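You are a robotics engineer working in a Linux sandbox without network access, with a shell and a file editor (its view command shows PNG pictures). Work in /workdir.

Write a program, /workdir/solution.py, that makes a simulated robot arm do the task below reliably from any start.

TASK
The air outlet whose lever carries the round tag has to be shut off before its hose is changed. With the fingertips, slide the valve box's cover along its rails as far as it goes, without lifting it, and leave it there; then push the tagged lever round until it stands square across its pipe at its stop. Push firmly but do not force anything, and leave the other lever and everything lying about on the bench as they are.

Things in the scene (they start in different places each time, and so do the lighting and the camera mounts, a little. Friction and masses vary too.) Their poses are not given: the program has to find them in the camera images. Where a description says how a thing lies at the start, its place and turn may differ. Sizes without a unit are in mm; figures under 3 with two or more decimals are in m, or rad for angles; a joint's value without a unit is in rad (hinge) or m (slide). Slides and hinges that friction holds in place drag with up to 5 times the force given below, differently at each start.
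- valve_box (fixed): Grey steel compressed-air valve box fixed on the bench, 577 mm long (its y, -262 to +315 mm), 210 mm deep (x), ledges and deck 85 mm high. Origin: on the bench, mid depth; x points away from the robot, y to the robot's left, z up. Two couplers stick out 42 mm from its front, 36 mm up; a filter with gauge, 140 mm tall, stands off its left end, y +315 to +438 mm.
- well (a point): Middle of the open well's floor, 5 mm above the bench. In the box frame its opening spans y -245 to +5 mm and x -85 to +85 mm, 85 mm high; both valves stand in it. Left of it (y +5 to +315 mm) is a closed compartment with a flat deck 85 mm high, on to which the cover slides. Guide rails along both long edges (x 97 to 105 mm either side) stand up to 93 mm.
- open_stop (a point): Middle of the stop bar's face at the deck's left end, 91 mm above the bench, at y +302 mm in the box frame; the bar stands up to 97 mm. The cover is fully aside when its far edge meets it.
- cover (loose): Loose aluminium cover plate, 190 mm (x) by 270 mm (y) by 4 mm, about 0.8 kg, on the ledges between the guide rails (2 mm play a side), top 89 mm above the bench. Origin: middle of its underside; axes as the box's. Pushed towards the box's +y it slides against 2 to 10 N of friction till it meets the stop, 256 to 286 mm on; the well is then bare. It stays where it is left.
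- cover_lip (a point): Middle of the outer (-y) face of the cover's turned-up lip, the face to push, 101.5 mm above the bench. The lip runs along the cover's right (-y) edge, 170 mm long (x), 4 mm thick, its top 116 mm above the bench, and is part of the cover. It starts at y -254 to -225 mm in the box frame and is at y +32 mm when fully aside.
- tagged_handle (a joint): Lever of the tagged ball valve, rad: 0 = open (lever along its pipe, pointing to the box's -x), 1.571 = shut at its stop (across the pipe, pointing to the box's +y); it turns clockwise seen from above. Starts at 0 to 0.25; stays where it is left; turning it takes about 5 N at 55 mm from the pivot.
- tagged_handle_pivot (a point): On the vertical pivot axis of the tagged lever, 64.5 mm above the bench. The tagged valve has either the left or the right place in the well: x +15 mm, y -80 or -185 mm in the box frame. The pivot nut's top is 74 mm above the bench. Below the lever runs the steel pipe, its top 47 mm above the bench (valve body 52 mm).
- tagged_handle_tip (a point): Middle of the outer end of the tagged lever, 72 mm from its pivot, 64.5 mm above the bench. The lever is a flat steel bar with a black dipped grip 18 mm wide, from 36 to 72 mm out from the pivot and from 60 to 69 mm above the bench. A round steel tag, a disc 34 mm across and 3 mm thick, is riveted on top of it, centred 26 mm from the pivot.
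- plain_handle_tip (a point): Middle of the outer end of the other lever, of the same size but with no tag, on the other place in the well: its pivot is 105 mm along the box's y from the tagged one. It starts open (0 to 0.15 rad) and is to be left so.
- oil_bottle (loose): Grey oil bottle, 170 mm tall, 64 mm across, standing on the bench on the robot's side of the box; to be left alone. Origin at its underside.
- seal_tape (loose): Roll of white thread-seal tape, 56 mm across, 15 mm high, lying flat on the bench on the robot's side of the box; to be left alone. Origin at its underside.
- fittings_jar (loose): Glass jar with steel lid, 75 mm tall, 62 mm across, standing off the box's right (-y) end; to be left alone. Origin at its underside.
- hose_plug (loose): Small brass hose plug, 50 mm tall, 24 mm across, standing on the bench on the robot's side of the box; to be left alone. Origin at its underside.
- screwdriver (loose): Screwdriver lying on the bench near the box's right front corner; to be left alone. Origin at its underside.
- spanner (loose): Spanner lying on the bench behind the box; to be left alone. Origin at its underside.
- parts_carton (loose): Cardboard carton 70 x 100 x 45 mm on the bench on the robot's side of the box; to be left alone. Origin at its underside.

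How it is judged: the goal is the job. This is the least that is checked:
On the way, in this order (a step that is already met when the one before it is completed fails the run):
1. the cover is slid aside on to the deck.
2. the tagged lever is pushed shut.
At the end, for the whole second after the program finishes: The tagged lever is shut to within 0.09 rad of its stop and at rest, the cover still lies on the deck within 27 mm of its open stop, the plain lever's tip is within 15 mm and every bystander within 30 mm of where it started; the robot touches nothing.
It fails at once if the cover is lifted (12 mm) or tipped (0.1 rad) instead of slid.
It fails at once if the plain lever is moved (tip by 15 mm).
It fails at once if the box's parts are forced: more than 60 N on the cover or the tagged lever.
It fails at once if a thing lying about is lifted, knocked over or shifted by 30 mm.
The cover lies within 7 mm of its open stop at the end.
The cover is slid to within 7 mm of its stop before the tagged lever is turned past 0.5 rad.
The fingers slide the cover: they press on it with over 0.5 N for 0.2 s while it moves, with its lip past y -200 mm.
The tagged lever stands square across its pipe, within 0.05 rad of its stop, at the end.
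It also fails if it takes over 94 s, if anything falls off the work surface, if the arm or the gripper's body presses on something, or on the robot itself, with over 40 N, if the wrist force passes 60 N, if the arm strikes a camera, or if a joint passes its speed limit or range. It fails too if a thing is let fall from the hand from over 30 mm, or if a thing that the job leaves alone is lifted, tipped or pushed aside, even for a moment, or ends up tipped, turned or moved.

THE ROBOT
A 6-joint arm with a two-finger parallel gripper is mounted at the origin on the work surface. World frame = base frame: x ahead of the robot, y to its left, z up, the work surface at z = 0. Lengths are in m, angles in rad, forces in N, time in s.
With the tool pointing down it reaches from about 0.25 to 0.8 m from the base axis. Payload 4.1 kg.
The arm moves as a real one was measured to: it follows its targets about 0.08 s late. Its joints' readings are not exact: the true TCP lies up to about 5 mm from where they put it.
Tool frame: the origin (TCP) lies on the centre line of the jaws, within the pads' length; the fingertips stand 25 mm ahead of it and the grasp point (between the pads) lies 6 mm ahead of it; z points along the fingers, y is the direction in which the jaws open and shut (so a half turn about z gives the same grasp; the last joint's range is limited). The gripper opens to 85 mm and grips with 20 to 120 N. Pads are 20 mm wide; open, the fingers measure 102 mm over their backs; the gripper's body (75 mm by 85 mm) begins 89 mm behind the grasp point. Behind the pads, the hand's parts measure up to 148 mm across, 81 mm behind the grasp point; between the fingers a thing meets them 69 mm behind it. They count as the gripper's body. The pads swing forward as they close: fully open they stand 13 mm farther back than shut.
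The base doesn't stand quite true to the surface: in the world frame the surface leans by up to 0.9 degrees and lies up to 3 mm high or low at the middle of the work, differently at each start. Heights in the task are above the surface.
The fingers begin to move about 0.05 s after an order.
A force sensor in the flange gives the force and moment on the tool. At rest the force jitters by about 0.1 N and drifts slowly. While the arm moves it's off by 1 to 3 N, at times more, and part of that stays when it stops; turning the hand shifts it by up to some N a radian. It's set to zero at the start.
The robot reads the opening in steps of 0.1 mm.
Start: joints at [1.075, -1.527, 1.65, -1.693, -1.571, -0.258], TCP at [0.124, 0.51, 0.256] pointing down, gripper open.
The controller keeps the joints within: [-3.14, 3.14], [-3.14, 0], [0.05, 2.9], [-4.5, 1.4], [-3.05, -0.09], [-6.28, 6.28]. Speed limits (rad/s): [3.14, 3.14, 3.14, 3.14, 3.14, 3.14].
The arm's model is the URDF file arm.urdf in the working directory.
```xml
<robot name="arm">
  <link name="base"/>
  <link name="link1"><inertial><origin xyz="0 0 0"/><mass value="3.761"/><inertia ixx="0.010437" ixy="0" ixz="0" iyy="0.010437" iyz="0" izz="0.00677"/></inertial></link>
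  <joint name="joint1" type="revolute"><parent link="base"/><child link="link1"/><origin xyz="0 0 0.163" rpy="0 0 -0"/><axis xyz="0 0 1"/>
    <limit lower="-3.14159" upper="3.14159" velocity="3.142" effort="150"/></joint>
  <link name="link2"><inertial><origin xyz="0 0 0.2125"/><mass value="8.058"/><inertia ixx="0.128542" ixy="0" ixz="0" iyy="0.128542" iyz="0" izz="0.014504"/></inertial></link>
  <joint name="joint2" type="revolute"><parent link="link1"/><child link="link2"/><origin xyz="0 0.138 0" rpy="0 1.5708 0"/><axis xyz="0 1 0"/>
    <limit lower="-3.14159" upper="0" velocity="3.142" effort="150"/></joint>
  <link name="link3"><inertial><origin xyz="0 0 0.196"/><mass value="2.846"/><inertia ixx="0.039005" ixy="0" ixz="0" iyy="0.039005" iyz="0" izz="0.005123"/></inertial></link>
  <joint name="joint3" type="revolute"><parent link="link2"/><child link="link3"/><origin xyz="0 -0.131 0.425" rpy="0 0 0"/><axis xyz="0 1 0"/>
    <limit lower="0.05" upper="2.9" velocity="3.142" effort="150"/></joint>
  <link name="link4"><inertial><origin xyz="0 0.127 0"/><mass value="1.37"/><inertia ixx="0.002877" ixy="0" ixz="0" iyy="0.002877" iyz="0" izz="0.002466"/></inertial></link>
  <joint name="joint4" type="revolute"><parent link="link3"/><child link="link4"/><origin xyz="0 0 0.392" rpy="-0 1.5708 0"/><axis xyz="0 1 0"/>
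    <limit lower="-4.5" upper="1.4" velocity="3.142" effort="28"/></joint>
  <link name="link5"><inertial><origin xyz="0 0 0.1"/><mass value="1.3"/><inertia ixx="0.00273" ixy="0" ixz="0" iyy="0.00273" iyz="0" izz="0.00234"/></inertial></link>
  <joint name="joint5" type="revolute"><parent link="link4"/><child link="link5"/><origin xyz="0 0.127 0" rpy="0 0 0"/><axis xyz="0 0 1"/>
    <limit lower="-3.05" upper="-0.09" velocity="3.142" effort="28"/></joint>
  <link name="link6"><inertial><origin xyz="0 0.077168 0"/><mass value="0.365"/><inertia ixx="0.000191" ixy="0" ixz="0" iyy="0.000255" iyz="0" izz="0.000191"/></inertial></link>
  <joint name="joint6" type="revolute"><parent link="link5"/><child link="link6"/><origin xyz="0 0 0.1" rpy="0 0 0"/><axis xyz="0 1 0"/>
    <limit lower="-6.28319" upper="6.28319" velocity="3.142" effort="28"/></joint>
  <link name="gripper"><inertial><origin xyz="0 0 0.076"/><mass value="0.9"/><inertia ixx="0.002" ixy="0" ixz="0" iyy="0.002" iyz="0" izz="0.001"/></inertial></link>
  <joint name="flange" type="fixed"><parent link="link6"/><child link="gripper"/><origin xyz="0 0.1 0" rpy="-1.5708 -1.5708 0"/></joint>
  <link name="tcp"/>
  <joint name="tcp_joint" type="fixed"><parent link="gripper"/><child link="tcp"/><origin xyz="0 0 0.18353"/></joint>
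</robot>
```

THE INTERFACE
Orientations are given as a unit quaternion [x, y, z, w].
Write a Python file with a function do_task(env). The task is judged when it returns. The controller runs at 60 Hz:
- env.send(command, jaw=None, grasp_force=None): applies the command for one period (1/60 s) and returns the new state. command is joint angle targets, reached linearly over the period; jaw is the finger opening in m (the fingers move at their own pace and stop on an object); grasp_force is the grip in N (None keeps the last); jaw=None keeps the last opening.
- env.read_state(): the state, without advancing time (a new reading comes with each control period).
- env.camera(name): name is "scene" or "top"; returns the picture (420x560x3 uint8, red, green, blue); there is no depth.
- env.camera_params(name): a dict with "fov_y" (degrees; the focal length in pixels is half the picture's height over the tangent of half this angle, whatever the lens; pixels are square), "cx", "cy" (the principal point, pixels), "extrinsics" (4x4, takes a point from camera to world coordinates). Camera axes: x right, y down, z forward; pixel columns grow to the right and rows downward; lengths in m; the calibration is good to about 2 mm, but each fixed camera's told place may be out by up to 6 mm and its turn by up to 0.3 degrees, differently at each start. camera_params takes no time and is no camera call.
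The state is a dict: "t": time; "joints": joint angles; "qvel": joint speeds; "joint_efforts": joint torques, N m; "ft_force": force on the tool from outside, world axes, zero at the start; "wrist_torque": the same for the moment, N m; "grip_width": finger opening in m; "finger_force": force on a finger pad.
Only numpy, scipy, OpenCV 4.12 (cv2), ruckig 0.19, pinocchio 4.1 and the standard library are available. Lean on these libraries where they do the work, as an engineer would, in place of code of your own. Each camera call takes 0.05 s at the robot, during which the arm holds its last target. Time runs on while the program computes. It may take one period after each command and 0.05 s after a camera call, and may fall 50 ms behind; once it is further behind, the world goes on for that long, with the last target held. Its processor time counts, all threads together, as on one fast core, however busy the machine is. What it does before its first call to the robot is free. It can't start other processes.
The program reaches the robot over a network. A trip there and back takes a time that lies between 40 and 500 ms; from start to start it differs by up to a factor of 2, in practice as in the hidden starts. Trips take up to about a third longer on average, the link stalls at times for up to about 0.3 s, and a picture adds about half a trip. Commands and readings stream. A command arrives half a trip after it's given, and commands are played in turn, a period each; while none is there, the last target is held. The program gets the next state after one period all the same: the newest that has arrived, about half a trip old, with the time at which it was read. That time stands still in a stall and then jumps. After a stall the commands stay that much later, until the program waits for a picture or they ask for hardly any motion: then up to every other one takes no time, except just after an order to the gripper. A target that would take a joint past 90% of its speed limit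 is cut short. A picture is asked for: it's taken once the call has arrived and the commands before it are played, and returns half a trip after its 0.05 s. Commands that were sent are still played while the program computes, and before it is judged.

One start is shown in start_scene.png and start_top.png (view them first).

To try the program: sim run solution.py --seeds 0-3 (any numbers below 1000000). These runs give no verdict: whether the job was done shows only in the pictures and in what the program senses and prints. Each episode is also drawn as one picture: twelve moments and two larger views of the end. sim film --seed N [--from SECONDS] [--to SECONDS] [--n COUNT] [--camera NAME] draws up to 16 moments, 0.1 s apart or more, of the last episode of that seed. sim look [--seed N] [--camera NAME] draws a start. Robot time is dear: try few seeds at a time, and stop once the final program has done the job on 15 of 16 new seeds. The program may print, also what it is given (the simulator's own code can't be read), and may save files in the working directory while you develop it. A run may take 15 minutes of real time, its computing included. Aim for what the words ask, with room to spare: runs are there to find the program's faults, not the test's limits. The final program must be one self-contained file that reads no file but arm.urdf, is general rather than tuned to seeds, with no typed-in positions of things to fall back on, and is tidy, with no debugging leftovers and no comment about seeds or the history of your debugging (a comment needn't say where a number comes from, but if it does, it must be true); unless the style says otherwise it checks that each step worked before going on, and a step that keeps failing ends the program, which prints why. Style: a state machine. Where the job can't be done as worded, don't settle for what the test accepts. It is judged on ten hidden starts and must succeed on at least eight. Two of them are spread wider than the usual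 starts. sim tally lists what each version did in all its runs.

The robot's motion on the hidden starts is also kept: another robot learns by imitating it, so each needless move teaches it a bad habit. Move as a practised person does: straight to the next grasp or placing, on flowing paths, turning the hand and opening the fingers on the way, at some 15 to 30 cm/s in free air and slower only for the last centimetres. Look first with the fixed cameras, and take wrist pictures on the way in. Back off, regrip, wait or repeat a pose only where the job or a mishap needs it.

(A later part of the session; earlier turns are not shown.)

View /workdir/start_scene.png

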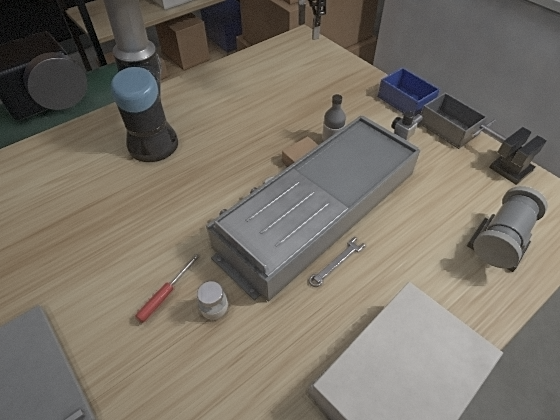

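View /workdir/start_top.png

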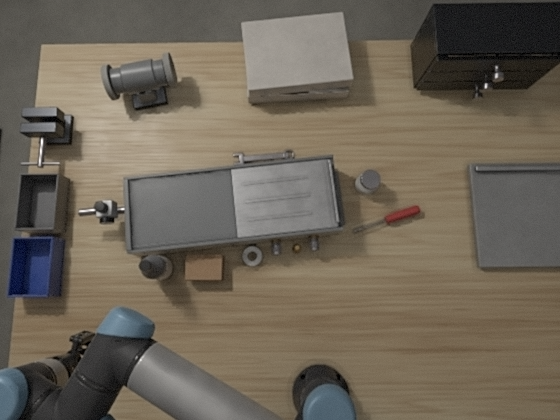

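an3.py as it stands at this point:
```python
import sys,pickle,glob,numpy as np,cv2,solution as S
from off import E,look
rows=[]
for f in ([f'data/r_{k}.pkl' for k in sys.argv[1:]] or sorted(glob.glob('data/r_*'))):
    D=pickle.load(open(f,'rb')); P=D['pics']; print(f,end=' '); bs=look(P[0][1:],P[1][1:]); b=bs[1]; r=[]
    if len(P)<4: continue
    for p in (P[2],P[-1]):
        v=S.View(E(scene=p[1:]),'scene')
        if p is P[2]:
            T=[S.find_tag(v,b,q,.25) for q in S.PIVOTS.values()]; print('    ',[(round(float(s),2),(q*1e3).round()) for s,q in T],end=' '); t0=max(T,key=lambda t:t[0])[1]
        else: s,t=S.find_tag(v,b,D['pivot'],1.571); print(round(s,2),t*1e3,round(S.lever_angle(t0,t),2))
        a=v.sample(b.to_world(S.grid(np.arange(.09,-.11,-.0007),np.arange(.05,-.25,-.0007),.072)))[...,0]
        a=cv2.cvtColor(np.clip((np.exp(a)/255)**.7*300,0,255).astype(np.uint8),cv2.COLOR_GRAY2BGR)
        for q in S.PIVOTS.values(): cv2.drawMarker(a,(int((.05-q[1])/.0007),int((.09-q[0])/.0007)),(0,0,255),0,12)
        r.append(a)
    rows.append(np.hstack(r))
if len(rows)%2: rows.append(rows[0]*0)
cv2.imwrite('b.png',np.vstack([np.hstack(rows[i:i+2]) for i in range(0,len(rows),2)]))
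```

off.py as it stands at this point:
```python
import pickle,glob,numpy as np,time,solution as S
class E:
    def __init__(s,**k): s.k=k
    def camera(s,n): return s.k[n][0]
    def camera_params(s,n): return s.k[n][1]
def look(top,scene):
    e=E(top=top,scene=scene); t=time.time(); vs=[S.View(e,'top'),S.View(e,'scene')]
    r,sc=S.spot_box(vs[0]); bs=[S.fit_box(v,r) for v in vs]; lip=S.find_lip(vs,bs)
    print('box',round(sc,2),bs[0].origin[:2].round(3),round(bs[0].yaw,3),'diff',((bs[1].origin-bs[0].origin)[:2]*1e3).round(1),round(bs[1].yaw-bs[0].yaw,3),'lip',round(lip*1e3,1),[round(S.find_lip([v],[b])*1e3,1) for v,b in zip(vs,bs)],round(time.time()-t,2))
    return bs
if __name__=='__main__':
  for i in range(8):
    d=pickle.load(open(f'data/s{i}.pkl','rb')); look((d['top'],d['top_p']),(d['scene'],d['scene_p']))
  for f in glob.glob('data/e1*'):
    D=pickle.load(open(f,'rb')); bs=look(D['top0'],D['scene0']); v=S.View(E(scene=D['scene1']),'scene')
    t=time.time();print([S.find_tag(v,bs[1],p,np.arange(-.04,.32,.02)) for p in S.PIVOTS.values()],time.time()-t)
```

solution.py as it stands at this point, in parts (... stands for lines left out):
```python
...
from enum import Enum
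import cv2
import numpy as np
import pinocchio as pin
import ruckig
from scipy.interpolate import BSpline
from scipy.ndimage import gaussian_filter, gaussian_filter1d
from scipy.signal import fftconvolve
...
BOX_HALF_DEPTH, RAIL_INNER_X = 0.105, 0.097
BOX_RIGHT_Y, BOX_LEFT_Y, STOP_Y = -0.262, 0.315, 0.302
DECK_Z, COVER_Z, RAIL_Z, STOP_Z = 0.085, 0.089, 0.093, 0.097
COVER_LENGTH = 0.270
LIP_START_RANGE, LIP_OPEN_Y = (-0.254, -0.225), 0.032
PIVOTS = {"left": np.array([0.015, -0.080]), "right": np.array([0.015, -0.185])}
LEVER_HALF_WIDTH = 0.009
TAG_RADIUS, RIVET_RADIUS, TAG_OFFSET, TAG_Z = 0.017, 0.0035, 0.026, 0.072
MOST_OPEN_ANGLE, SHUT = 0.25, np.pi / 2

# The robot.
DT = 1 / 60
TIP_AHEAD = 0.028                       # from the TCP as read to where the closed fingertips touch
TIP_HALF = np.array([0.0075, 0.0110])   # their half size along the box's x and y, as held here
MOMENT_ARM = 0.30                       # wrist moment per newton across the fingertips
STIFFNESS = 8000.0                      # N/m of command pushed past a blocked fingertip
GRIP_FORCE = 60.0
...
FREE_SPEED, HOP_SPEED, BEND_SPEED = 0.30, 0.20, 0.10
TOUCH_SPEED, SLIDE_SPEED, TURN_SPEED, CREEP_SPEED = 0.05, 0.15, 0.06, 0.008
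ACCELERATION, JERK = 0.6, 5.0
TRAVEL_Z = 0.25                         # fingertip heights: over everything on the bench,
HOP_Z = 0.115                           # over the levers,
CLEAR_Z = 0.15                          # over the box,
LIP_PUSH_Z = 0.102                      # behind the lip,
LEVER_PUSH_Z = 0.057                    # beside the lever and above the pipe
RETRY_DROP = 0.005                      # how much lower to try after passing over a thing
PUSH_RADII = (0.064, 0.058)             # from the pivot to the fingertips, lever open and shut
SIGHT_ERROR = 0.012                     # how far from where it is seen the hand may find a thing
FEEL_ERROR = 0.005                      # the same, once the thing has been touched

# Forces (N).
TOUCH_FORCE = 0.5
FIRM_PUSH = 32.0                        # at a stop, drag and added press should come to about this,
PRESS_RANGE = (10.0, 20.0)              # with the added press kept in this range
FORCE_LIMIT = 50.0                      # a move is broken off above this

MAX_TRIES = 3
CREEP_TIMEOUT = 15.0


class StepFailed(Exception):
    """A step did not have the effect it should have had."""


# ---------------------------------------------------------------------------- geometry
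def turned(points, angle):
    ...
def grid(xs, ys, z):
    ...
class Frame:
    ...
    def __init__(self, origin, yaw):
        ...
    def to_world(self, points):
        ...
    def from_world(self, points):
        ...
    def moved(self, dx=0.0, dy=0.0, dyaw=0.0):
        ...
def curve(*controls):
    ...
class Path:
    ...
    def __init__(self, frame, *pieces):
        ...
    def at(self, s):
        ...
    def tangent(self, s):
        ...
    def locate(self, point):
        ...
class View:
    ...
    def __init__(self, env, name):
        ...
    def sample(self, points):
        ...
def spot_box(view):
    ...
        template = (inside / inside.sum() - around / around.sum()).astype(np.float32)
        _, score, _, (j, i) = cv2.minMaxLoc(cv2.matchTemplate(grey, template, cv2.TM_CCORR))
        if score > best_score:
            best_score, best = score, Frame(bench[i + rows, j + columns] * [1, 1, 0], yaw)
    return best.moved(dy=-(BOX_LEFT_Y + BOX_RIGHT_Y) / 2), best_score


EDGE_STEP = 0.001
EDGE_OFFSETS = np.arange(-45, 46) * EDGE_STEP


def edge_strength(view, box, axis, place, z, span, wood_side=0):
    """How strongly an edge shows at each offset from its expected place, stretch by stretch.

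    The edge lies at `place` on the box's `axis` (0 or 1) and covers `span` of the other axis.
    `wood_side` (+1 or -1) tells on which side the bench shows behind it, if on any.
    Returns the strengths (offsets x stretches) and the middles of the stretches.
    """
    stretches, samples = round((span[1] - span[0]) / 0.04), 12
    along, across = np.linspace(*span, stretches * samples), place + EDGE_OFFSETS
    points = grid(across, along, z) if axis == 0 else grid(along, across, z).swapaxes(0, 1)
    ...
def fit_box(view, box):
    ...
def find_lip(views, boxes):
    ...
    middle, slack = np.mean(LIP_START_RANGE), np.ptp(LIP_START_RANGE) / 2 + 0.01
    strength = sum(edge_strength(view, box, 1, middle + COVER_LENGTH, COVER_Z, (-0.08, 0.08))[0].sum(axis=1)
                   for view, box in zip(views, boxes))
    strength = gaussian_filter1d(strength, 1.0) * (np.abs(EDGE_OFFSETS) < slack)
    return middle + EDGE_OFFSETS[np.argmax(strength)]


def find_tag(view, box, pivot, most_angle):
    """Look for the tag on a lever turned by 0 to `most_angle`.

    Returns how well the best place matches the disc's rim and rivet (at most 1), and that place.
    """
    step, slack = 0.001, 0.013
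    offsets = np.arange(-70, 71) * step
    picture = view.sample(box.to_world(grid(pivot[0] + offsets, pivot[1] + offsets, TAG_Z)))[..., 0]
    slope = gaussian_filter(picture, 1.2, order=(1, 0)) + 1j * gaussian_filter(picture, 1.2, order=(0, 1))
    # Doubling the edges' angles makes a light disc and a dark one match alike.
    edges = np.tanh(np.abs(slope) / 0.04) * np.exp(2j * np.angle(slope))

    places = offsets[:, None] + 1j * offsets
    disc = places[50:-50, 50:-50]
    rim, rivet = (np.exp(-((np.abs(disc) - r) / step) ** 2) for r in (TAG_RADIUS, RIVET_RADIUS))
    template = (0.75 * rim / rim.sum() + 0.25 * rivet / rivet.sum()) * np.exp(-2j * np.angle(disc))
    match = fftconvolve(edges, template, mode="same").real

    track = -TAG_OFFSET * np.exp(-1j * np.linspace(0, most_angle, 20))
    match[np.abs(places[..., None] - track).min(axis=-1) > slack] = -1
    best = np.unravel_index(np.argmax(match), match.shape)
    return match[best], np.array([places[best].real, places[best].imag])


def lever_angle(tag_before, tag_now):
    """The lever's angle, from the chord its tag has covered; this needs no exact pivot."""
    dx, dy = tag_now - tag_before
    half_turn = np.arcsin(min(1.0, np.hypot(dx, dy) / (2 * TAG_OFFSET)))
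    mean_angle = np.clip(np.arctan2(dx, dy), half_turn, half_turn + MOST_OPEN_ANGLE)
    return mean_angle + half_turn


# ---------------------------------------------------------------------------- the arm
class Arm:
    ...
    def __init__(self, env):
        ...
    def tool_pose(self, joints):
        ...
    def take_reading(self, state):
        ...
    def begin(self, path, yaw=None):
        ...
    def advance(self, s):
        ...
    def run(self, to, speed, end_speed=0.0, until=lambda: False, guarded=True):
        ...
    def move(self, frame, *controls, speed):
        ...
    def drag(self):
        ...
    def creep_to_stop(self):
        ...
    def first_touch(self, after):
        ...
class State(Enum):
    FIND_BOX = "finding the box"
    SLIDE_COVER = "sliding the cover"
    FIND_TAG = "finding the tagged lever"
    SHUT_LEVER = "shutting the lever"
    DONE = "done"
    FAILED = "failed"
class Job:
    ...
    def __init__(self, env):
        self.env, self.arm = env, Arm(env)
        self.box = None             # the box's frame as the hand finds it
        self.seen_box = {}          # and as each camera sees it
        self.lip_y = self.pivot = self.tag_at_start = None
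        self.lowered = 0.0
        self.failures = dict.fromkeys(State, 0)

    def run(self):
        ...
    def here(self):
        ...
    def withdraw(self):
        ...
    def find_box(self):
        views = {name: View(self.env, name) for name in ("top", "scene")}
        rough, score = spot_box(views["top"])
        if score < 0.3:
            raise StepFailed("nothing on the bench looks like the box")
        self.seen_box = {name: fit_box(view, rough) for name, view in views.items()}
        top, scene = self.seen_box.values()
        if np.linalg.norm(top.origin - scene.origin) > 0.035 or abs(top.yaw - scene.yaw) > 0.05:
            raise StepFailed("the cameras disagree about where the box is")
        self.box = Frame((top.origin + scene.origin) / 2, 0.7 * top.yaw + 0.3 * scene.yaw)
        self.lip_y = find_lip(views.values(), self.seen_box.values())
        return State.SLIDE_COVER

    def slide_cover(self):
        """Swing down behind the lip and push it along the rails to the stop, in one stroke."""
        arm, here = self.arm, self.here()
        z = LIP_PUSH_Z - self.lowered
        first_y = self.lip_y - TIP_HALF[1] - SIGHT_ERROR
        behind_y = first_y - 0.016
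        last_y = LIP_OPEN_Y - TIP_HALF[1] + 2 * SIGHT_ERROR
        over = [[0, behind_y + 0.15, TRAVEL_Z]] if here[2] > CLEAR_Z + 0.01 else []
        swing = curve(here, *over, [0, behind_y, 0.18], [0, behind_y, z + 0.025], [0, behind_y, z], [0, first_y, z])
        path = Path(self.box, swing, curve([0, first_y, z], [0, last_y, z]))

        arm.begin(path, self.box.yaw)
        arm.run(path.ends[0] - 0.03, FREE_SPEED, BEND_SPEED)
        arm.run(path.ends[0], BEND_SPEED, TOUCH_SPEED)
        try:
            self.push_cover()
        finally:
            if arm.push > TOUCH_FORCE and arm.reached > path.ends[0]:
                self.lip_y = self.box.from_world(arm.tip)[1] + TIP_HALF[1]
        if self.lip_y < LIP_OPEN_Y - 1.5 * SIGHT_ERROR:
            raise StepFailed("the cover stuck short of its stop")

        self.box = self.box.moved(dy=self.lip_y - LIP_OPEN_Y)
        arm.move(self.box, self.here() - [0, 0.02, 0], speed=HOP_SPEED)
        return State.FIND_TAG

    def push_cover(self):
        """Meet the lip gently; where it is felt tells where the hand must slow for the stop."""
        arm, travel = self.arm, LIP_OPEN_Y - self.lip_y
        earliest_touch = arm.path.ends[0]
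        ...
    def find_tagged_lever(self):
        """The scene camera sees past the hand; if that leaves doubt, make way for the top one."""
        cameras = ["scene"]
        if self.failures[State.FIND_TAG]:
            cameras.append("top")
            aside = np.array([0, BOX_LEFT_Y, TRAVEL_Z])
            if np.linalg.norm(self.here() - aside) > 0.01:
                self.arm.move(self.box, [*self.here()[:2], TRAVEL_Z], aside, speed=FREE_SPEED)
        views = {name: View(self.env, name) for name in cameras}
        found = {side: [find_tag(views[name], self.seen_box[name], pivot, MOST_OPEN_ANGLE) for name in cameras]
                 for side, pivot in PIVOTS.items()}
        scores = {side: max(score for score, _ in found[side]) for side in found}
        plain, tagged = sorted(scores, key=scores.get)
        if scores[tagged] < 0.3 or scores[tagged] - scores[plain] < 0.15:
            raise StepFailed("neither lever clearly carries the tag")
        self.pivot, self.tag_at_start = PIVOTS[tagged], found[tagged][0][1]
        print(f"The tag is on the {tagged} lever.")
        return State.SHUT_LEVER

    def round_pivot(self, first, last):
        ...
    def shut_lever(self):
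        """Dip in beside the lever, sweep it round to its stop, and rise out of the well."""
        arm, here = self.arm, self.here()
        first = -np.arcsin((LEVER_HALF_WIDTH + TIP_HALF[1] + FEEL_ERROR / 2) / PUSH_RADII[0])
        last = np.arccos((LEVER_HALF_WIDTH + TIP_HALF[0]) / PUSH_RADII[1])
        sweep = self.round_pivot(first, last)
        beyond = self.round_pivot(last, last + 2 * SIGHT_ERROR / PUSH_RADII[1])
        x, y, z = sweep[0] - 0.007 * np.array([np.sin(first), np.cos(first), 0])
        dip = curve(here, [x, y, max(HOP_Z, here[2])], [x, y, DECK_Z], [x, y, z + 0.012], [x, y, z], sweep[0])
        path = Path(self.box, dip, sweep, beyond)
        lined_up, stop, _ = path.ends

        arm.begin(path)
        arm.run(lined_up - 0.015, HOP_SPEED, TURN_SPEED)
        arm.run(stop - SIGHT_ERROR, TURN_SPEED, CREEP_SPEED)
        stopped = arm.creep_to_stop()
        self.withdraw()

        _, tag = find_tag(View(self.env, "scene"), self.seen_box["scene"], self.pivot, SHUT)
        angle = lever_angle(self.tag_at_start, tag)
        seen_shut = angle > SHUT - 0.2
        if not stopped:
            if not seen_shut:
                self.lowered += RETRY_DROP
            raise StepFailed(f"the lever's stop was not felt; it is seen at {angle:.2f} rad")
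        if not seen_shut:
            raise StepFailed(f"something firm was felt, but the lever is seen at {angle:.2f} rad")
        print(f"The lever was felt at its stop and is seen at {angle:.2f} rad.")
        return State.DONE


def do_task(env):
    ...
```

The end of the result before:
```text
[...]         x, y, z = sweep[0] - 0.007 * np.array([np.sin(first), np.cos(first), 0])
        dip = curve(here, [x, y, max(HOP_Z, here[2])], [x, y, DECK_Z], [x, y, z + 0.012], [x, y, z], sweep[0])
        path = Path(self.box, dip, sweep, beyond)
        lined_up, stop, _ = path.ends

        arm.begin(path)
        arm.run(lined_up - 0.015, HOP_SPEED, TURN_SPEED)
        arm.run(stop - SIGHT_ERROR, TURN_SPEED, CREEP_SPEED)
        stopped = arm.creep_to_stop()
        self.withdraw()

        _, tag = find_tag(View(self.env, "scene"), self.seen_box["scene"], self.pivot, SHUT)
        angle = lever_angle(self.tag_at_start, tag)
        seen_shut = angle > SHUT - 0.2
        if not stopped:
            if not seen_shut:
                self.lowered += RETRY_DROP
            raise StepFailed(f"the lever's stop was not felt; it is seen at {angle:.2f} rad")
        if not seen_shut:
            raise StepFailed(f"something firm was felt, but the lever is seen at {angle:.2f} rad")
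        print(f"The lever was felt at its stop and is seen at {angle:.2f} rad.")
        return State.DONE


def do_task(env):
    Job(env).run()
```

```bash
cd /workdir; python - <<'E'
s=open('solution.py').read()
def rep(a,b):
    global s
    assert s.count(a)==1,a
    s=s.replace(a,b)
s=s.replace('MOST_OPEN_ANGLE','MOST_START_ANGLE')
rep('''EDGE_STEP = 0.001
EDGE_OFFSETS = np.arange(-45, 46) * EDGE_STEP


''','')
rep('''MAX_TRIES = 3
CREEP_TIMEOUT = 15.0
''','''# Vision.
EDGE_STEP = 0.001
EDGE_OFFSETS = np.arange(-45, 46) * EDGE_STEP
LEAST_BOX_MATCH, LEAST_TAG_MATCH, LEAST_TAG_LEAD = 0.3, 0.35, 0.2

MAX_TRIES = 3
CREEP_TIMEOUT = 15.0
''')
rep('if score < 0.3:','if score < LEAST_BOX_MATCH:')
rep('scores[tagged] < 0.3 or scores[tagged] - scores[plain] < 0.15','scores[tagged] < LEAST_TAG_MATCH or scores[tagged] - scores[plain] < LEAST_TAG_LEAD')
rep('''            if arm.push > TOUCH_FORCE and arm''','''            # Fingertips that press firmly are at the lip, wherever the stroke has ended.
            if arm.push > PRESS_RANGE[0] / 2 and arm''')
rep('''        self.box = self.box.moved(dy=self.lip_y - LIP_OPEN_Y)
''','''        self.box = self.box.moved(dy=self.lip_y - LIP_OPEN_Y)
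        print("The cover was felt at its stop.")
''')
rep("self.lowered = 0.0\n","self.lowered = 0.0          # taken off both pushing heights\n")
open('solution.py','w').write(s)
E
sim run solution.py --seeds 100-107
```

```text
seed 100: ran (20.37 s, 0.14 s of it while the program computed)
  peaks (forces smoothed over 0.04 s; joint_speed as a share of its limit): {'wrist_N': 35.38, 'joint_speed': 0.24}
  printed:
    The cover was felt at its stop.
    The tag is on the left lever.
    The lever was felt at its stop and is seen at 1.54 rad.
    The cover is aside and the tagged lever is shut.
seed 101: ran (18.5 s, 0.17 s of it while the program computed)
  peaks (forces smoothed over 0.04 s; joint_speed as a share of its limit): {'wrist_N': 36.91, 'joint_speed': 0.3}
  printed:
    The cover was felt at its stop.
    The tag is on the right lever.
    The lever was felt at its stop and is seen at 1.57 rad.
    The cover is aside and the tagged lever is shut.
seed 102: ran (18.45 s, 0.11 s of it while the program computed)
  peaks (forces smoothed over 0.04 s; joint_speed as a share of its limit): {'wrist_N': 29.25, 'joint_speed': 0.28}
  printed:
    The cover was felt at its stop.
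    The tag is on the right lever.
    The lever was felt at its stop and is seen at 1.57 rad.
    The cover is aside and the tagged lever is shut.
seed 103: ran (16.93 s, 0.15 s of it while the program computed)
  peaks (forces smoothed over 0.04 s; joint_speed as a share of its limit): {'wrist_N': 34.71, 'joint_speed': 0.29}
  printed:
    The cover was felt at its stop.
    The tag is on the left lever.
    The lever was felt at its stop and is seen at 1.55 rad.
    The cover is aside and the tagged lever is shut.
seed 104: ran (19.07 s, 0.13 s of it while the program computed)
  peaks (forces smoothed over 0.04 s; joint_speed as a share of its limit): {'wrist_N': 36.86, 'joint_speed': 0.26}
  printed:
    The cover was felt at its stop.
    The tag is on the left lever.
    The lever was felt at its stop and is seen at 1.57 rad.
    The cover is aside and the tagged lever is shut.
seed 105: ran (23.89 s, 0.13 s of it while the program computed)
  peaks (forces smoothed over 0.04 s; joint_speed as a share of its limit): {'wrist_N': 38.85, 'joint_speed': 0.29}
  printed:
    The cover was felt at its stop.
    Try 1 at finding the tagged lever failed: neither lever clearly carries the tag.
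    The tag is on the right lever.
    The lever was felt at its stop and is seen at 1.54 rad.
    The cover is aside and the tagged lever is shut.
seed 106: ran (18.66 s, 0.13 s of it while the program computed)
  peaks (forces smoothed over 0.04 s; joint_speed as a share of its limit): {'wrist_N': 38.61, 'joint_speed': 0.28}
  printed:
    The cover was felt at its stop.
    The tag is on the left lever.
    The lever was felt at its stop and is seen at 1.57 rad.
    The cover is aside and the tagged lever is shut.
seed 107: ran (21.01 s, 0.13 s of it while the program computed)
  peaks (forces smoothed over 0.04 s; joint_speed as a share of its limit): {'wrist_N': 38.21, 'joint_speed': 0.3}
  printed:
    The cover was felt at its stop.
    The tag is on the right lever.
    The lever was felt at its stop and is seen at 1.58 rad.
    The cover is aside and the tagged lever is shut.
seed 100 drawn, picture: /workdir/pics/film_33_100.png
seed 101 drawn, picture: /workdir/pics/film_33_101.png
seed 102 drawn, picture: /workdir/pics/film_33_102.png
seed 103 drawn, picture: /workdir/pics/film_33_103.png
seed 104 drawn, picture: /workdir/pics/film_33_104.png
seed 105 drawn, picture: /workdir/pics/film_33_105.png
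seed 106 drawn, picture: /workdir/pics/film_33_106.png
seed 107 drawn, picture: /workdir/pics/film_33_107.png
8 run
```

```bash
cd /workdir; (cat solution.py; echo PROBE=False; cat wrap.py) > dev.py; sim run dev.py --seeds 105 | tee out.txt; k=$(awk '/file/{print $2}' out.txt); python an3.py $k
cat > ends.py <<'E'
import cv2,sys,numpy as np
ims=[]
for f in sys.argv[1:]:
    a=cv2.imread(f)[675:]; t=np.hstack([a[110:330,90:500],a[110:330,720:1100]]).copy(); cv2.putText(t,f[-7:-4],(5,20),0,.7,(0,0,255),2); ims.append(t)
cv2.imwrite('m.png',np.vstack([np.hstack(ims[i:i+2]) for i in range(0,len(ims),2)]))
E
python ends.py pics/film_33_10*.png
```

View /workdir/b.png

View /workdir/m.png

```text
seed 105: ran (23.89 s, 0.13 s of it while the program computed)
  peaks (forces smoothed over 0.04 s; joint_speed as a share of its limit): {'wrist_N': 38.85, 'joint_speed': 0.29}
  printed:
      touch vs seen mm -7.9 lip -244.5 box [0.487 0.14  0.   ] 0.004
      creep: drag 1.2, stop felt 5.8 mm after creep start, 1.6 s, tip in box [  0.3  14.  102. ] True
    The cover was felt at its stop.
    Try 1 at finding the tagged lever failed: neither lever clearly carries the tag.
    The tag is on the right lever.
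      creep: drag 19.3, stop felt 12.0 mm after creep start, 3.2 s, tip in box [  -1.  -130.6   56.5] True
    The lever was felt at its stop and is seen at 1.54 rad.
    The cover is aside and the tagged lever is shut.
      t 21.8417
      file 0.26676
seed 105 drawn, picture: /workdir/pics/film_34_105.png
1 run
data/r_0.26676.pkl box 0.55 [0.493 0.141] 0.002 diff [-11.  -2.] 0.006 lip -244.5 [np.float64(-244.5), np.float64(-249.5)] 0.29
     [(0.32, array([-13.,   6.])), (0.5, array([-28.,  -3.]))] 0.37 [-3. 21.] 1.54
```

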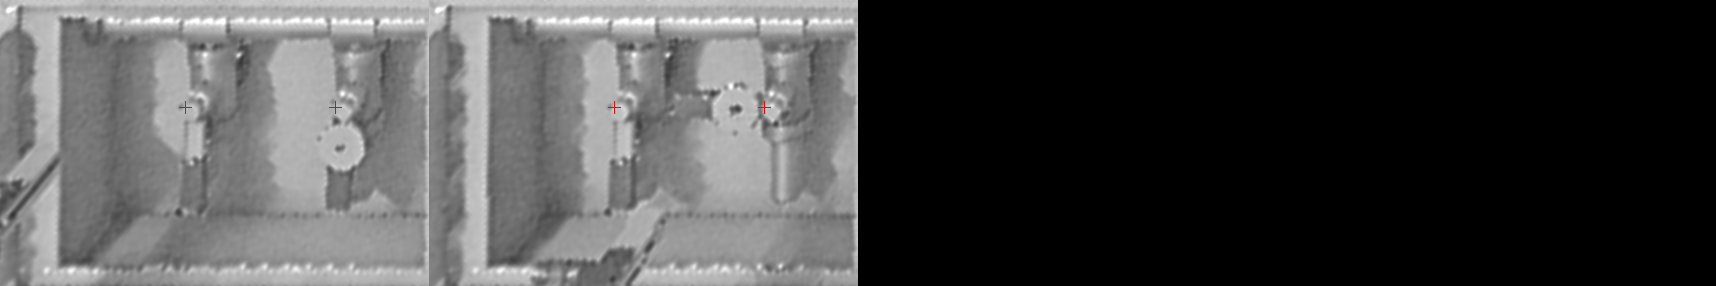

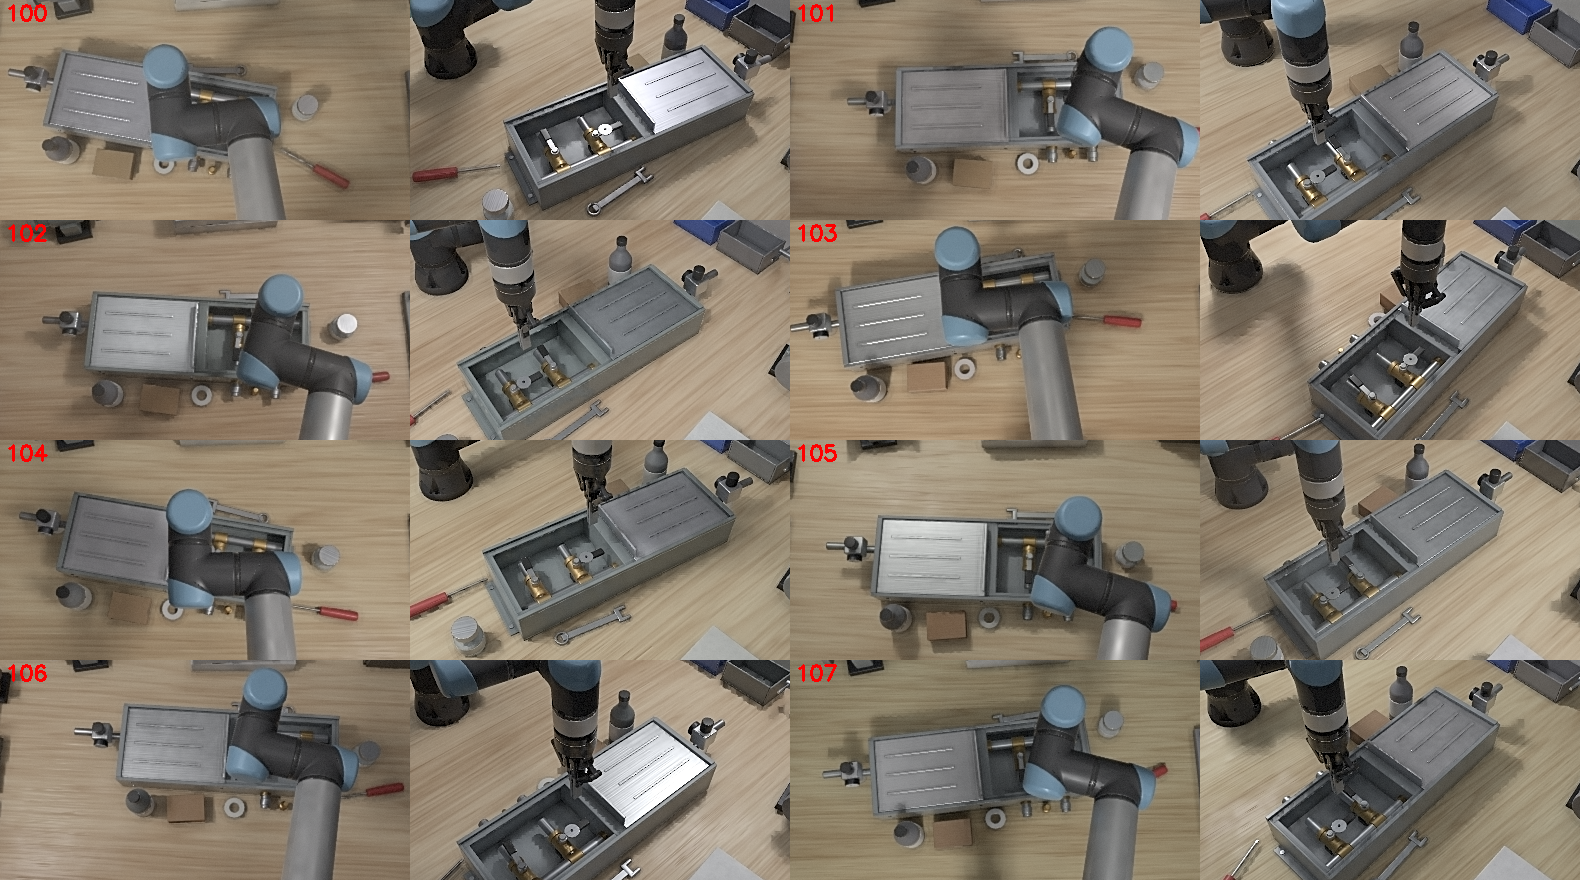

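```bash
cd /workdir; cp solution.py v1.py; python - <<'E'
s=open('solution.py').read()
def rep(a,b):
    global s
    assert s.count(a)==1,a
    s=s.replace(a,b)
rep('''    match = fftconvolve(edges, template, mode="same").real
''','''    face = (np.abs(disc) > RIVET_RADIUS + 0.004) & (np.abs(disc) < TAG_RADIUS - 0.005)
    roughness = fftconvolve(np.abs(edges), face / face.sum(), mode="same")
    match = fftconvolve(edges, template, mode="same").real - 0.8 * roughness
''')
rep("Returns how well the best place matches the disc's rim and rivet (at most 1), and that place.","Returns how well the best place matches the disc's rim, rivet and smooth face, and that place.")
open('solution.py','w').write(s)
E
cat > an5.py <<'E'
import pickle,glob,numpy as np,solution as S,v1,io,contextlib
from off import E,look
for f in sorted(glob.glob('data/r_*')+glob.glob('data/e1*')):
    D=pickle.load(open(f,'rb')); P=D.get('pics') or [(k[:-1],*D[k]) for k in('top0','scene0','scene1')]
    with contextlib.redirect_stdout(io.StringIO()): bs=look(P[0][1:],P[1][1:])
    for i,p in enumerate(P[2:]):
        v=S.View(E(**{p[0]:p[1:]}),p[0]); b=bs[p[0]=='scene']; last=i>0 and p is P[-1]
        print(f[5:],p[0].ljust(5),'end  ' if last else 'start',*[' | '.join('%5.2f %s'%(s,(q*1e3).round()) for s,q in sorted([M.find_tag(v,b,q,1.571 if last else .25) for q in S.PIVOTS.values()],key=lambda t:t[0])).ljust(48) for M in(v1,S)])
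E
python an5.py
```

```text
e1_0.2677.pkl scene start  0.20 [-22.  19.] |  0.83 [-24.   1.]            -0.17 [-24.  19.] |  0.64 [-24.   1.]           
e1_0.2711.pkl scene start  0.18 [-22.  -8.] |  0.77 [-24.  -1.]            -0.11 [-21.  18.] |  0.49 [-24.  -1.]           
r_0.24302.pkl scene start  0.20 [-23.  -2.] |  0.63 [-25.  -5.]            -0.10 [-21.  11.] |  0.45 [-25.  -5.]           
r_0.24302.pkl scene end    0.15 [-37.  10.] |  0.58 [ 1. 17.]              -0.10 [-15.   7.] |  0.42 [ 1. 17.]             
r_0.25308.pkl scene start  0.22 [-20.  -1.] |  0.62 [-23.   8.]            -0.47 [-19.  12.] |  0.43 [-23.   8.]           
r_0.25308.pkl scene end    0.21 [-20.  -1.] |  0.73 [ 2. 29.]              -0.09 [-24.  30.] |  0.53 [ 2. 29.]             
r_0.25948.pkl scene start  0.17 [-18.  10.] |  0.73 [-24.   5.]            -0.19 [-18.  10.] |  0.57 [-24.   5.]           
r_0.25948.pkl top   start  0.34 [-23.   3.] |  0.81 [-27.   4.]            -0.35 [-23.   3.] |  0.66 [-27.   4.]           
r_0.25948.pkl scene start  0.27 [-23.  -8.] |  0.73 [-24.   4.]            -0.16 [-20.  10.] |  0.55 [-24.   5.]           
r_0.25948.pkl scene end    0.22 [-20.  24.] |  0.71 [ 1. 26.]              -0.03 [-20.  24.] |  0.54 [ 0. 26.]             
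r_0.25979.pkl scene start  0.21 [-13.   6.] |  0.77 [-23.  10.]            -0.28 [-20.  16.] |  0.58 [-23.  10.]           
r_0.25979.pkl scene end    0.22 [-13.   6.] |  0.78 [ 3. 32.]              -0.08 [-9. 28.] |  0.61 [ 2. 32.]               
r_0.26043.pkl scene start  0.15 [-22. -10.] |  0.56 [-24.   1.]            -0.37 [-25.  19.] |  0.31 [-24.   1.]           
r_0.26043.pkl scene end    0.18 [-17.   9.] |  0.56 [ 1. 25.]              -0.13 [-8. 32.] |  0.37 [ 1. 25.]               
r_0.26452.pkl scene start  0.20 [-20.  18.] |  0.87 [-24.  -2.]            -0.01 [-20.  18.] |  0.64 [-24.  -2.]           
r_0.26452.pkl scene end    0.23 [-14.  28.] |  0.91 [ 2. 21.]               0.10 [-14.  28.] |  0.65 [ 2. 20.]             
r_0.26580.pkl scene start  0.17 [-15.   1.] |  0.90 [-24.   0.]            -0.26 [-22.  19.] |  0.68 [-24.   0.]           
r_0.26580.pkl scene end    0.20 [-14.   1.] |  0.89 [ 2. 25.]              -0.09 [-2. 30.] |  0.67 [ 2. 26.]               
r_0.26676.pkl scene start  0.32 [-13.   6.] |  0.50 [-28.  -3.]            -0.02 [-13.   5.] |  0.32 [-28.  -3.]           
r_0.26676.pkl scene start  0.22 [-33.   6.] |  0.56 [-28.  -3.]            -0.15 [-33.   6.] |  0.37 [-28.  -3.]           
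r_0.26676.pkl top   start  0.35 [-30.   2.] |  0.92 [-28.   2.]            -0.22 [-26.  -9.] |  0.73 [-28.   2.]           
r_0.26676.pkl scene end    0.21 [-9. 35.] |  0.37 [-3. 21.]                -0.13 [-18.  14.] |  0.17 [-3. 21.]             
r_0.27607.pkl scene start  0.15 [-28.  19.] |  0.90 [-24.   4.]            -0.02 [-28.  19.] |  0.67 [-24.   4.]           
r_0.27607.pkl scene end    0.23 [-29.  23.] |  0.77 [ 2. 25.]               0.06 [-1. 23.] |  0.51 [ 3. 24.]               
r_0.29011.pkl scene start  0.23 [-16.   7.] |  0.60 [-25.   8.]            -0.26 [-26.  17.] |  0.41 [-24.   7.]           
r_0.29011.pkl scene end    0.20 [-24.  -3.] |  0.64 [ 2. 30.]              -0.03 [10. 34.] |  0.47 [ 2. 30.]               
r_0.30278.pkl scene start  0.32 [-20.   9.] |  0.88 [-25.   0.]            -0.11 [-20.   9.] |  0.67 [-25.   0.]           
r_0.30278.pkl scene end    0.26 [-20.   8.] |  0.87 [ 2. 24.]              -0.06 [12. 21.] |  0.66 [ 2. 24.]               
r_0.30410.pkl scene start  0.14 [-21.   4.] |  0.80 [-24.   3.]            -0.08 [-26.  19.] |  0.58 [-24.   3.]           
r_0.30410.pkl scene end    0.15 [-13.   4.] |  0.91 [ 2. 23.]               0.01 [-13.  24.] |  0.72 [ 1. 23.]
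```

```bash
cd /workdir; python - <<'E'
s=open('solution.py').read()
def rep(a,b):
    global s
    assert s.count(a)==1,a
    s=s.replace(a,b)
rep('= 0.3, 0.35, 0.2','= 0.3, 0.15, 0.2')
rep('''def find_tag(view, box, pivot, most_angle):
    """Look for the tag on a lever turned by 0 to `most_angle`.''','''def find_tag(view, box, pivot, most_angle, slack=0.013):
    """Look for the tag within `slack` of its track on a lever turned by 0 to `most_angle`.''')
rep('step, slack = 0.001, 0.013','step = 0.001')
rep('return match[best], np.array([places[best].real, places[best].imag])','return match[best], pivot + offsets[list(best)]')
rep('''def lever_angle(tag_before, tag_now):
    """The lever's angle, from the chord its tag has covered; this needs no exact pivot."""
    dx, dy = tag_now - tag_before
''','''def find_lever_angle(view, box, tag_at_start):
    """The tagged lever's angle, from the chord its tag has covered; this needs no exact pivot."""
    rough_pivot = tag_at_start + TAG_OFFSET * np.array([np.cos(MOST_START_ANGLE / 2), -np.sin(MOST_START_ANGLE / 2)])
    dx, dy = find_tag(view, box, rough_pivot, SHUT, slack=0.006)[1] - tag_at_start
''')
rep('''        _, tag = find_tag(View(self.env, "scene"), self.seen_box["scene"], self.pivot, SHUT)
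        angle = lever_angle(self.tag_at_start, tag)
''','''        angle = find_lever_angle(View(self.env, "scene"), self.seen_box["scene"], self.tag_at_start)
''')
open('solution.py','w').write(s)
E
cat > an6.py <<'E'
import pickle,glob,numpy as np,solution as S,io,contextlib
from off import E,look
for f in sorted(glob.glob('data/r_*')):
    D=pickle.load(open(f,'rb')); P=D['pics']
    with contextlib.redirect_stdout(io.StringIO()): b=look(P[0][1:],P[1][1:])[1]
    v0,v1=(S.View(E(scene=p[1:]),'scene') for p in(P[2],P[-1])); t=S.find_tag(v0,b,D['pivot'],.25)[1]
    print(round(S.find_lever_angle(v0,b,t),2),round(S.find_lever_angle(v1,b,t),2),end='; ')
E
python an6.py
```

```bash
cd /workdir; sim run solution.py --seeds 200-207 | grep -v -e "printed" -e drawn
```

```text
0.03 1.57; 0.01 1.54; 0.01 1.54; 0.03 1.58; 0.03 1.57; 0.01 1.57; 0.01 1.56; 0.03 1.57; 0.01 1.62; 0.03 1.57; 0.03 1.61; 0.28 1.59;
```

```text
seed 200: ran (19.22 s, 0.13 s of it while the program computed)
  peaks (forces smoothed over 0.04 s; joint_speed as a share of its limit): {'wrist_N': 36.48, 'joint_speed': 0.25}
    The cover was felt at its stop.
    The tag is on the left lever.
    The lever was felt at its stop and is seen at 1.52 rad.
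    The cover is aside and the tagged lever is shut.
seed 201: ran (18.9 s, 0.12 s of it while the program computed)
  peaks (forces smoothed over 0.04 s; joint_speed as a share of its limit): {'wrist_N': 40.87, 'joint_speed': 0.28}
    The cover was felt at its stop.
    The tag is on the left lever.
    The lever was felt at its stop and is seen at 1.57 rad.
    The cover is aside and the tagged lever is shut.
seed 202: ran (18.93 s, 0.12 s of it while the program computed)
  peaks (forces smoothed over 0.04 s; joint_speed as a share of its limit): {'wrist_N': 36.07, 'joint_speed': 0.27}
    The cover was felt at its stop.
    The tag is on the right lever.
    The lever was felt at its stop and is seen at 1.53 rad.
    The cover is aside and the tagged lever is shut.
seed 203: ran (20.63 s, 0.12 s of it while the program computed)
  peaks (forces smoothed over 0.04 s; joint_speed as a share of its limit): {'wrist_N': 40.27, 'joint_speed': 0.27}
    The cover was felt at its stop.
    The tag is on the left lever.
    The lever was felt at its stop and is seen at 1.58 rad.
    The cover is aside and the tagged lever is shut.
seed 204: ran (20.08 s, 0.14 s of it while the program computed)
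  peaks (forces smoothed over 0.04 s; joint_speed as a share of its limit): {'wrist_N': 37.58, 'joint_speed': 0.28}
    The cover was felt at its stop.
    The tag is on the right lever.
    The lever was felt at its stop and is seen at 1.56 rad.
    The cover is aside and the tagged lever is shut.
seed 205: ran (18.02 s, 0.12 s of it while the program computed)
  peaks (forces smoothed over 0.04 s; joint_speed as a share of its limit): {'wrist_N': 37.71, 'joint_speed': 0.28}
    The cover was felt at its stop.
    The tag is on the left lever.
    The lever was felt at its stop and is seen at 1.56 rad.
    The cover is aside and the tagged lever is shut.
seed 206: ran (21.2 s, 0.07 s of it while the program computed)
  peaks (forces smoothed over 0.04 s; joint_speed as a share of its limit): {'wrist_N': 31.49, 'joint_speed': 0.27}
    The cover was felt at its stop.
    The tag is on the right lever.
    The lever was felt at its stop and is seen at 1.57 rad.
    The cover is aside and the tagged lever is shut.
seed 207: ran (22.02 s, 0.12 s of it while the program computed)
  peaks (forces smoothed over 0.04 s; joint_speed as a share of its limit): {'wrist_N': 37.27, 'joint_speed': 0.28}
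    The cover was felt at its stop.
    The tag is on the right lever.
    The lever was felt at its stop and is seen at 1.56 rad.
    The cover is aside and the tagged lever is shut.
8 run
```

```bash
cd /workdir; sim run solution.py --seeds 208-215 | grep -v -e "printed" -e drawn; python ends.py $(ls pics/film_*_20[0-7].png); cp m.png m1.png; python ends.py $(ls pics/film_*_20[89].png pics/film_*_21?.png); sim tally
```

View /workdir/m1.png

View /workdir/m.png

```text
seed 208: ran (19.58 s, 0.1 s of it while the program computed)
  peaks (forces smoothed over 0.04 s; joint_speed as a share of its limit): {'wrist_N': 36.4, 'joint_speed': 0.3}
    The cover was felt at its stop.
    The tag is on the right lever.
    The lever was felt at its stop and is seen at 1.60 rad.
    The cover is aside and the tagged lever is shut.
seed 209: ran (21.98 s, 0.1 s of it while the program computed)
  peaks (forces smoothed over 0.04 s; joint_speed as a share of its limit): {'wrist_N': 38.36, 'joint_speed': 0.24}
    The cover was felt at its stop.
    The tag is on the right lever.
    The lever was felt at its stop and is seen at 1.58 rad.
    The cover is aside and the tagged lever is shut.
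seed 210: ran (19.51 s, 0.12 s of it while the program computed)
  peaks (forces smoothed over 0.04 s; joint_speed as a share of its limit): {'wrist_N': 28.66, 'joint_speed': 0.3}
    The cover was felt at its stop.
    The tag is on the right lever.
    The lever was felt at its stop and is seen at 1.56 rad.
    The cover is aside and the tagged lever is shut.
seed 211: ran (19.43 s, 0.12 s of it while the program computed)
  peaks (forces smoothed over 0.04 s; joint_speed as a share of its limit): {'wrist_N': 38.55, 'joint_speed': 0.31}
    The cover was felt at its stop.
    The tag is on the left lever.
    The lever was felt at its stop and is seen at 1.54 rad.
    The cover is aside and the tagged lever is shut.
seed 212: ran (18.51 s, 0.12 s of it while the program computed)
  peaks (forces smoothed over 0.04 s; joint_speed as a share of its limit): {'wrist_N': 38.64, 'joint_speed': 0.32}
    The cover was felt at its stop.
    The tag is on the right lever.
    The lever was felt at its stop and is seen at 1.56 rad.
    The cover is aside and the tagged lever is shut.
seed 213: ran (17.85 s, 0.09 s of it while the program computed)
  peaks (forces smoothed over 0.04 s; joint_speed as a share of its limit): {'wrist_N': 29.78, 'joint_speed': 0.26}
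    The cover was felt at its stop.
    The tag is on the left lever.
    The lever was felt at its stop and is seen at 1.53 rad.
    The cover is aside and the tagged lever is shut.
seed 214: ran (19.69 s, 0.17 s of it while the program computed)
  peaks (forces smoothed over 0.04 s; joint_speed as a share of its limit): {'wrist_N': 41.62, 'joint_speed': 0.32}
    The cover was felt at its stop.
    The tag is on the right lever.
    The lever was felt at its stop and is seen at 1.57 rad.
    The cover is aside and the tagged lever is shut.
seed 215: ran (19.06 s, 0.13 s of it while the program computed)
  peaks (forces smoothed over 0.04 s; joint_speed as a share of its limit): {'wrist_N': 37.07, 'joint_speed': 0.31}
    The cover was felt at its stop.
    The tag is on the left lever.
    The lever was felt at its stop and is seen at 1.57 rad.
    The cover is aside and the tagged lever is shut.
8 run
version 1, grab.py: 8 runs, on seeds 0-7; peak wrist force 0 N, highest fall 0 mm, largest shift of a thing to be left alone 0 mm
version 2, exp1.py: 2 runs, on seeds 0-1; peak wrist force 30 N, highest fall 0 mm, largest shift of a thing to be left alone 0 mm
version 3, dev.py: 3 runs, on seeds 2-4; peak wrist force 36 N, highest fall 0 mm, largest shift of a thing to be left alone 0 mm
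version 4, dev.py: 6 runs, on seeds 5-10; peak wrist force 49 N, highest fall 0 mm, largest shift of a thing to be left alone 0 mm
version 5, dev.py: 4 runs, on seeds 7,10-12; peak wrist force 43 N, highest fall 0 mm, largest shift of a thing to be left alone 0 mm
version 6, dev_fault.py: 1 runs, on seeds 3; peak wrist force 2 N, highest fall 0 mm, largest shift of a thing to be left alone 0 mm
version 7, dev_fault.py: 1 runs, on seeds 3; peak wrist force 29 N, highest fall 0 mm, largest shift of a thing to be left alone 0 mm
version 8, solution.py: 8 runs, on seeds 100-107; peak wrist force 39 N, highest fall 0 mm, largest shift of a thing to be left alone 0 mm
version 9, dev.py: 1 runs, on seeds 105; peak wrist force 39 N, highest fall 0 mm, largest shift of a thing to be left alone 0 mm
version 10, solution.py as it stands: 16 runs, on seeds 200-215; peak wrist force 42 N, highest fall 0 mm, largest shift of a thing to be left alone 0 mm
```

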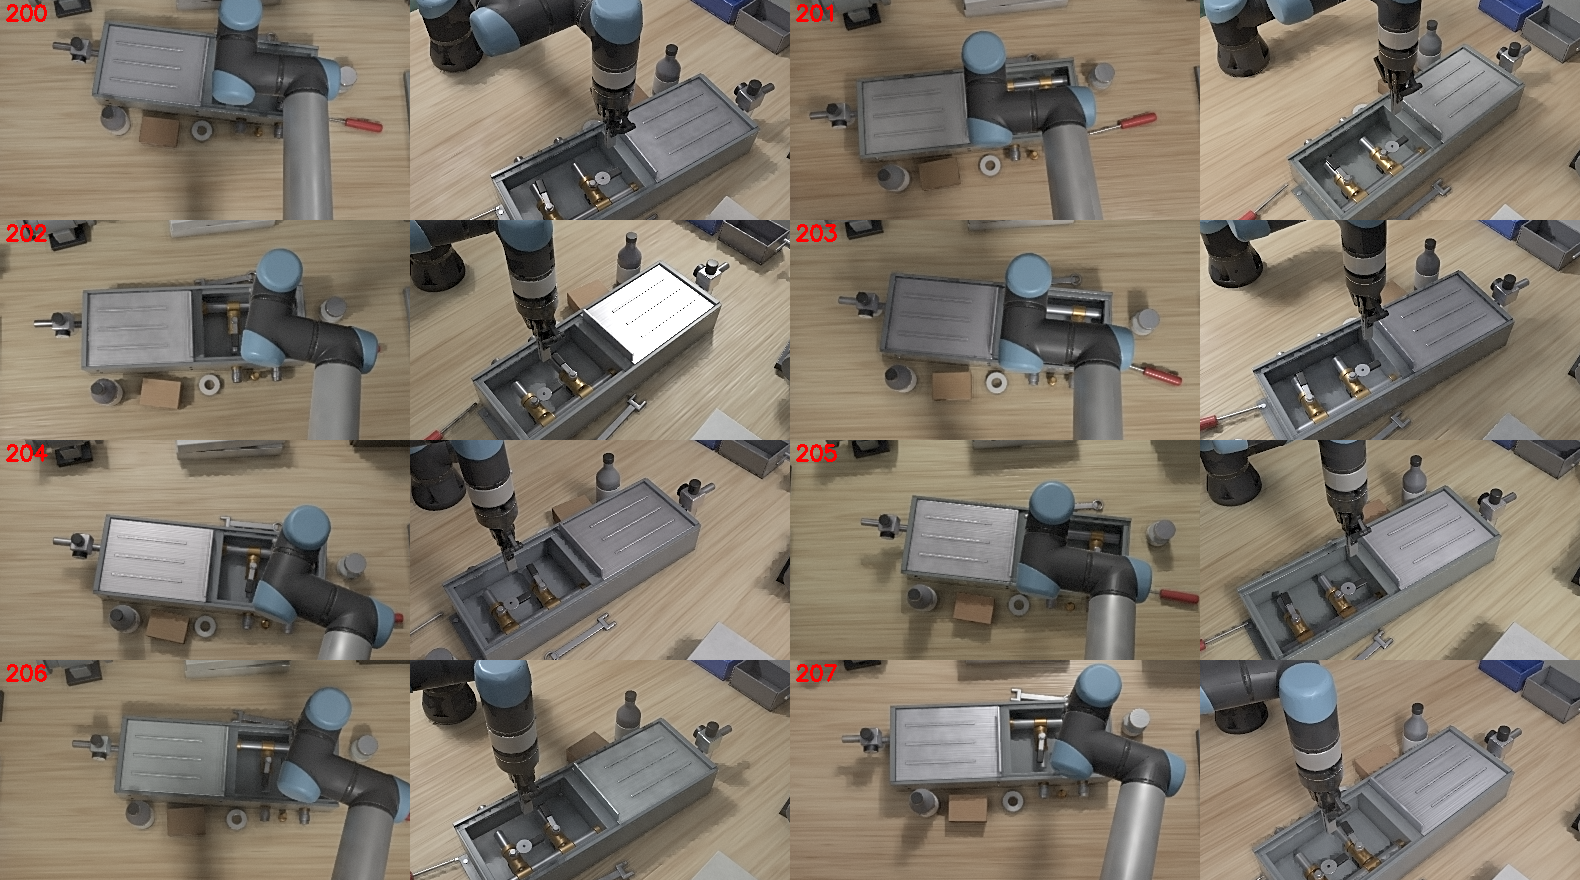

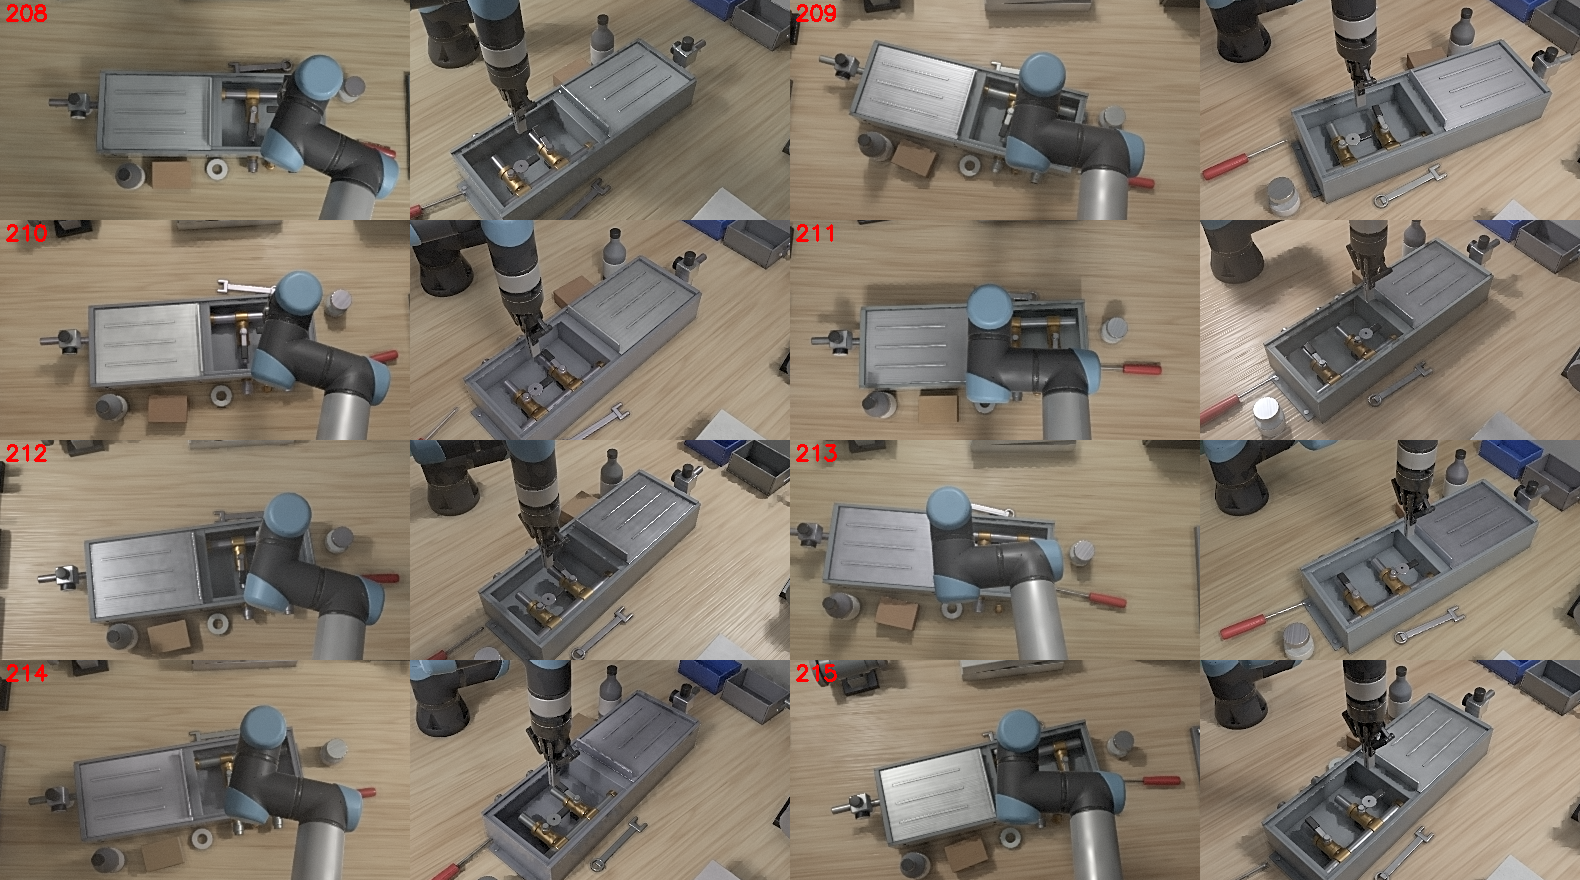

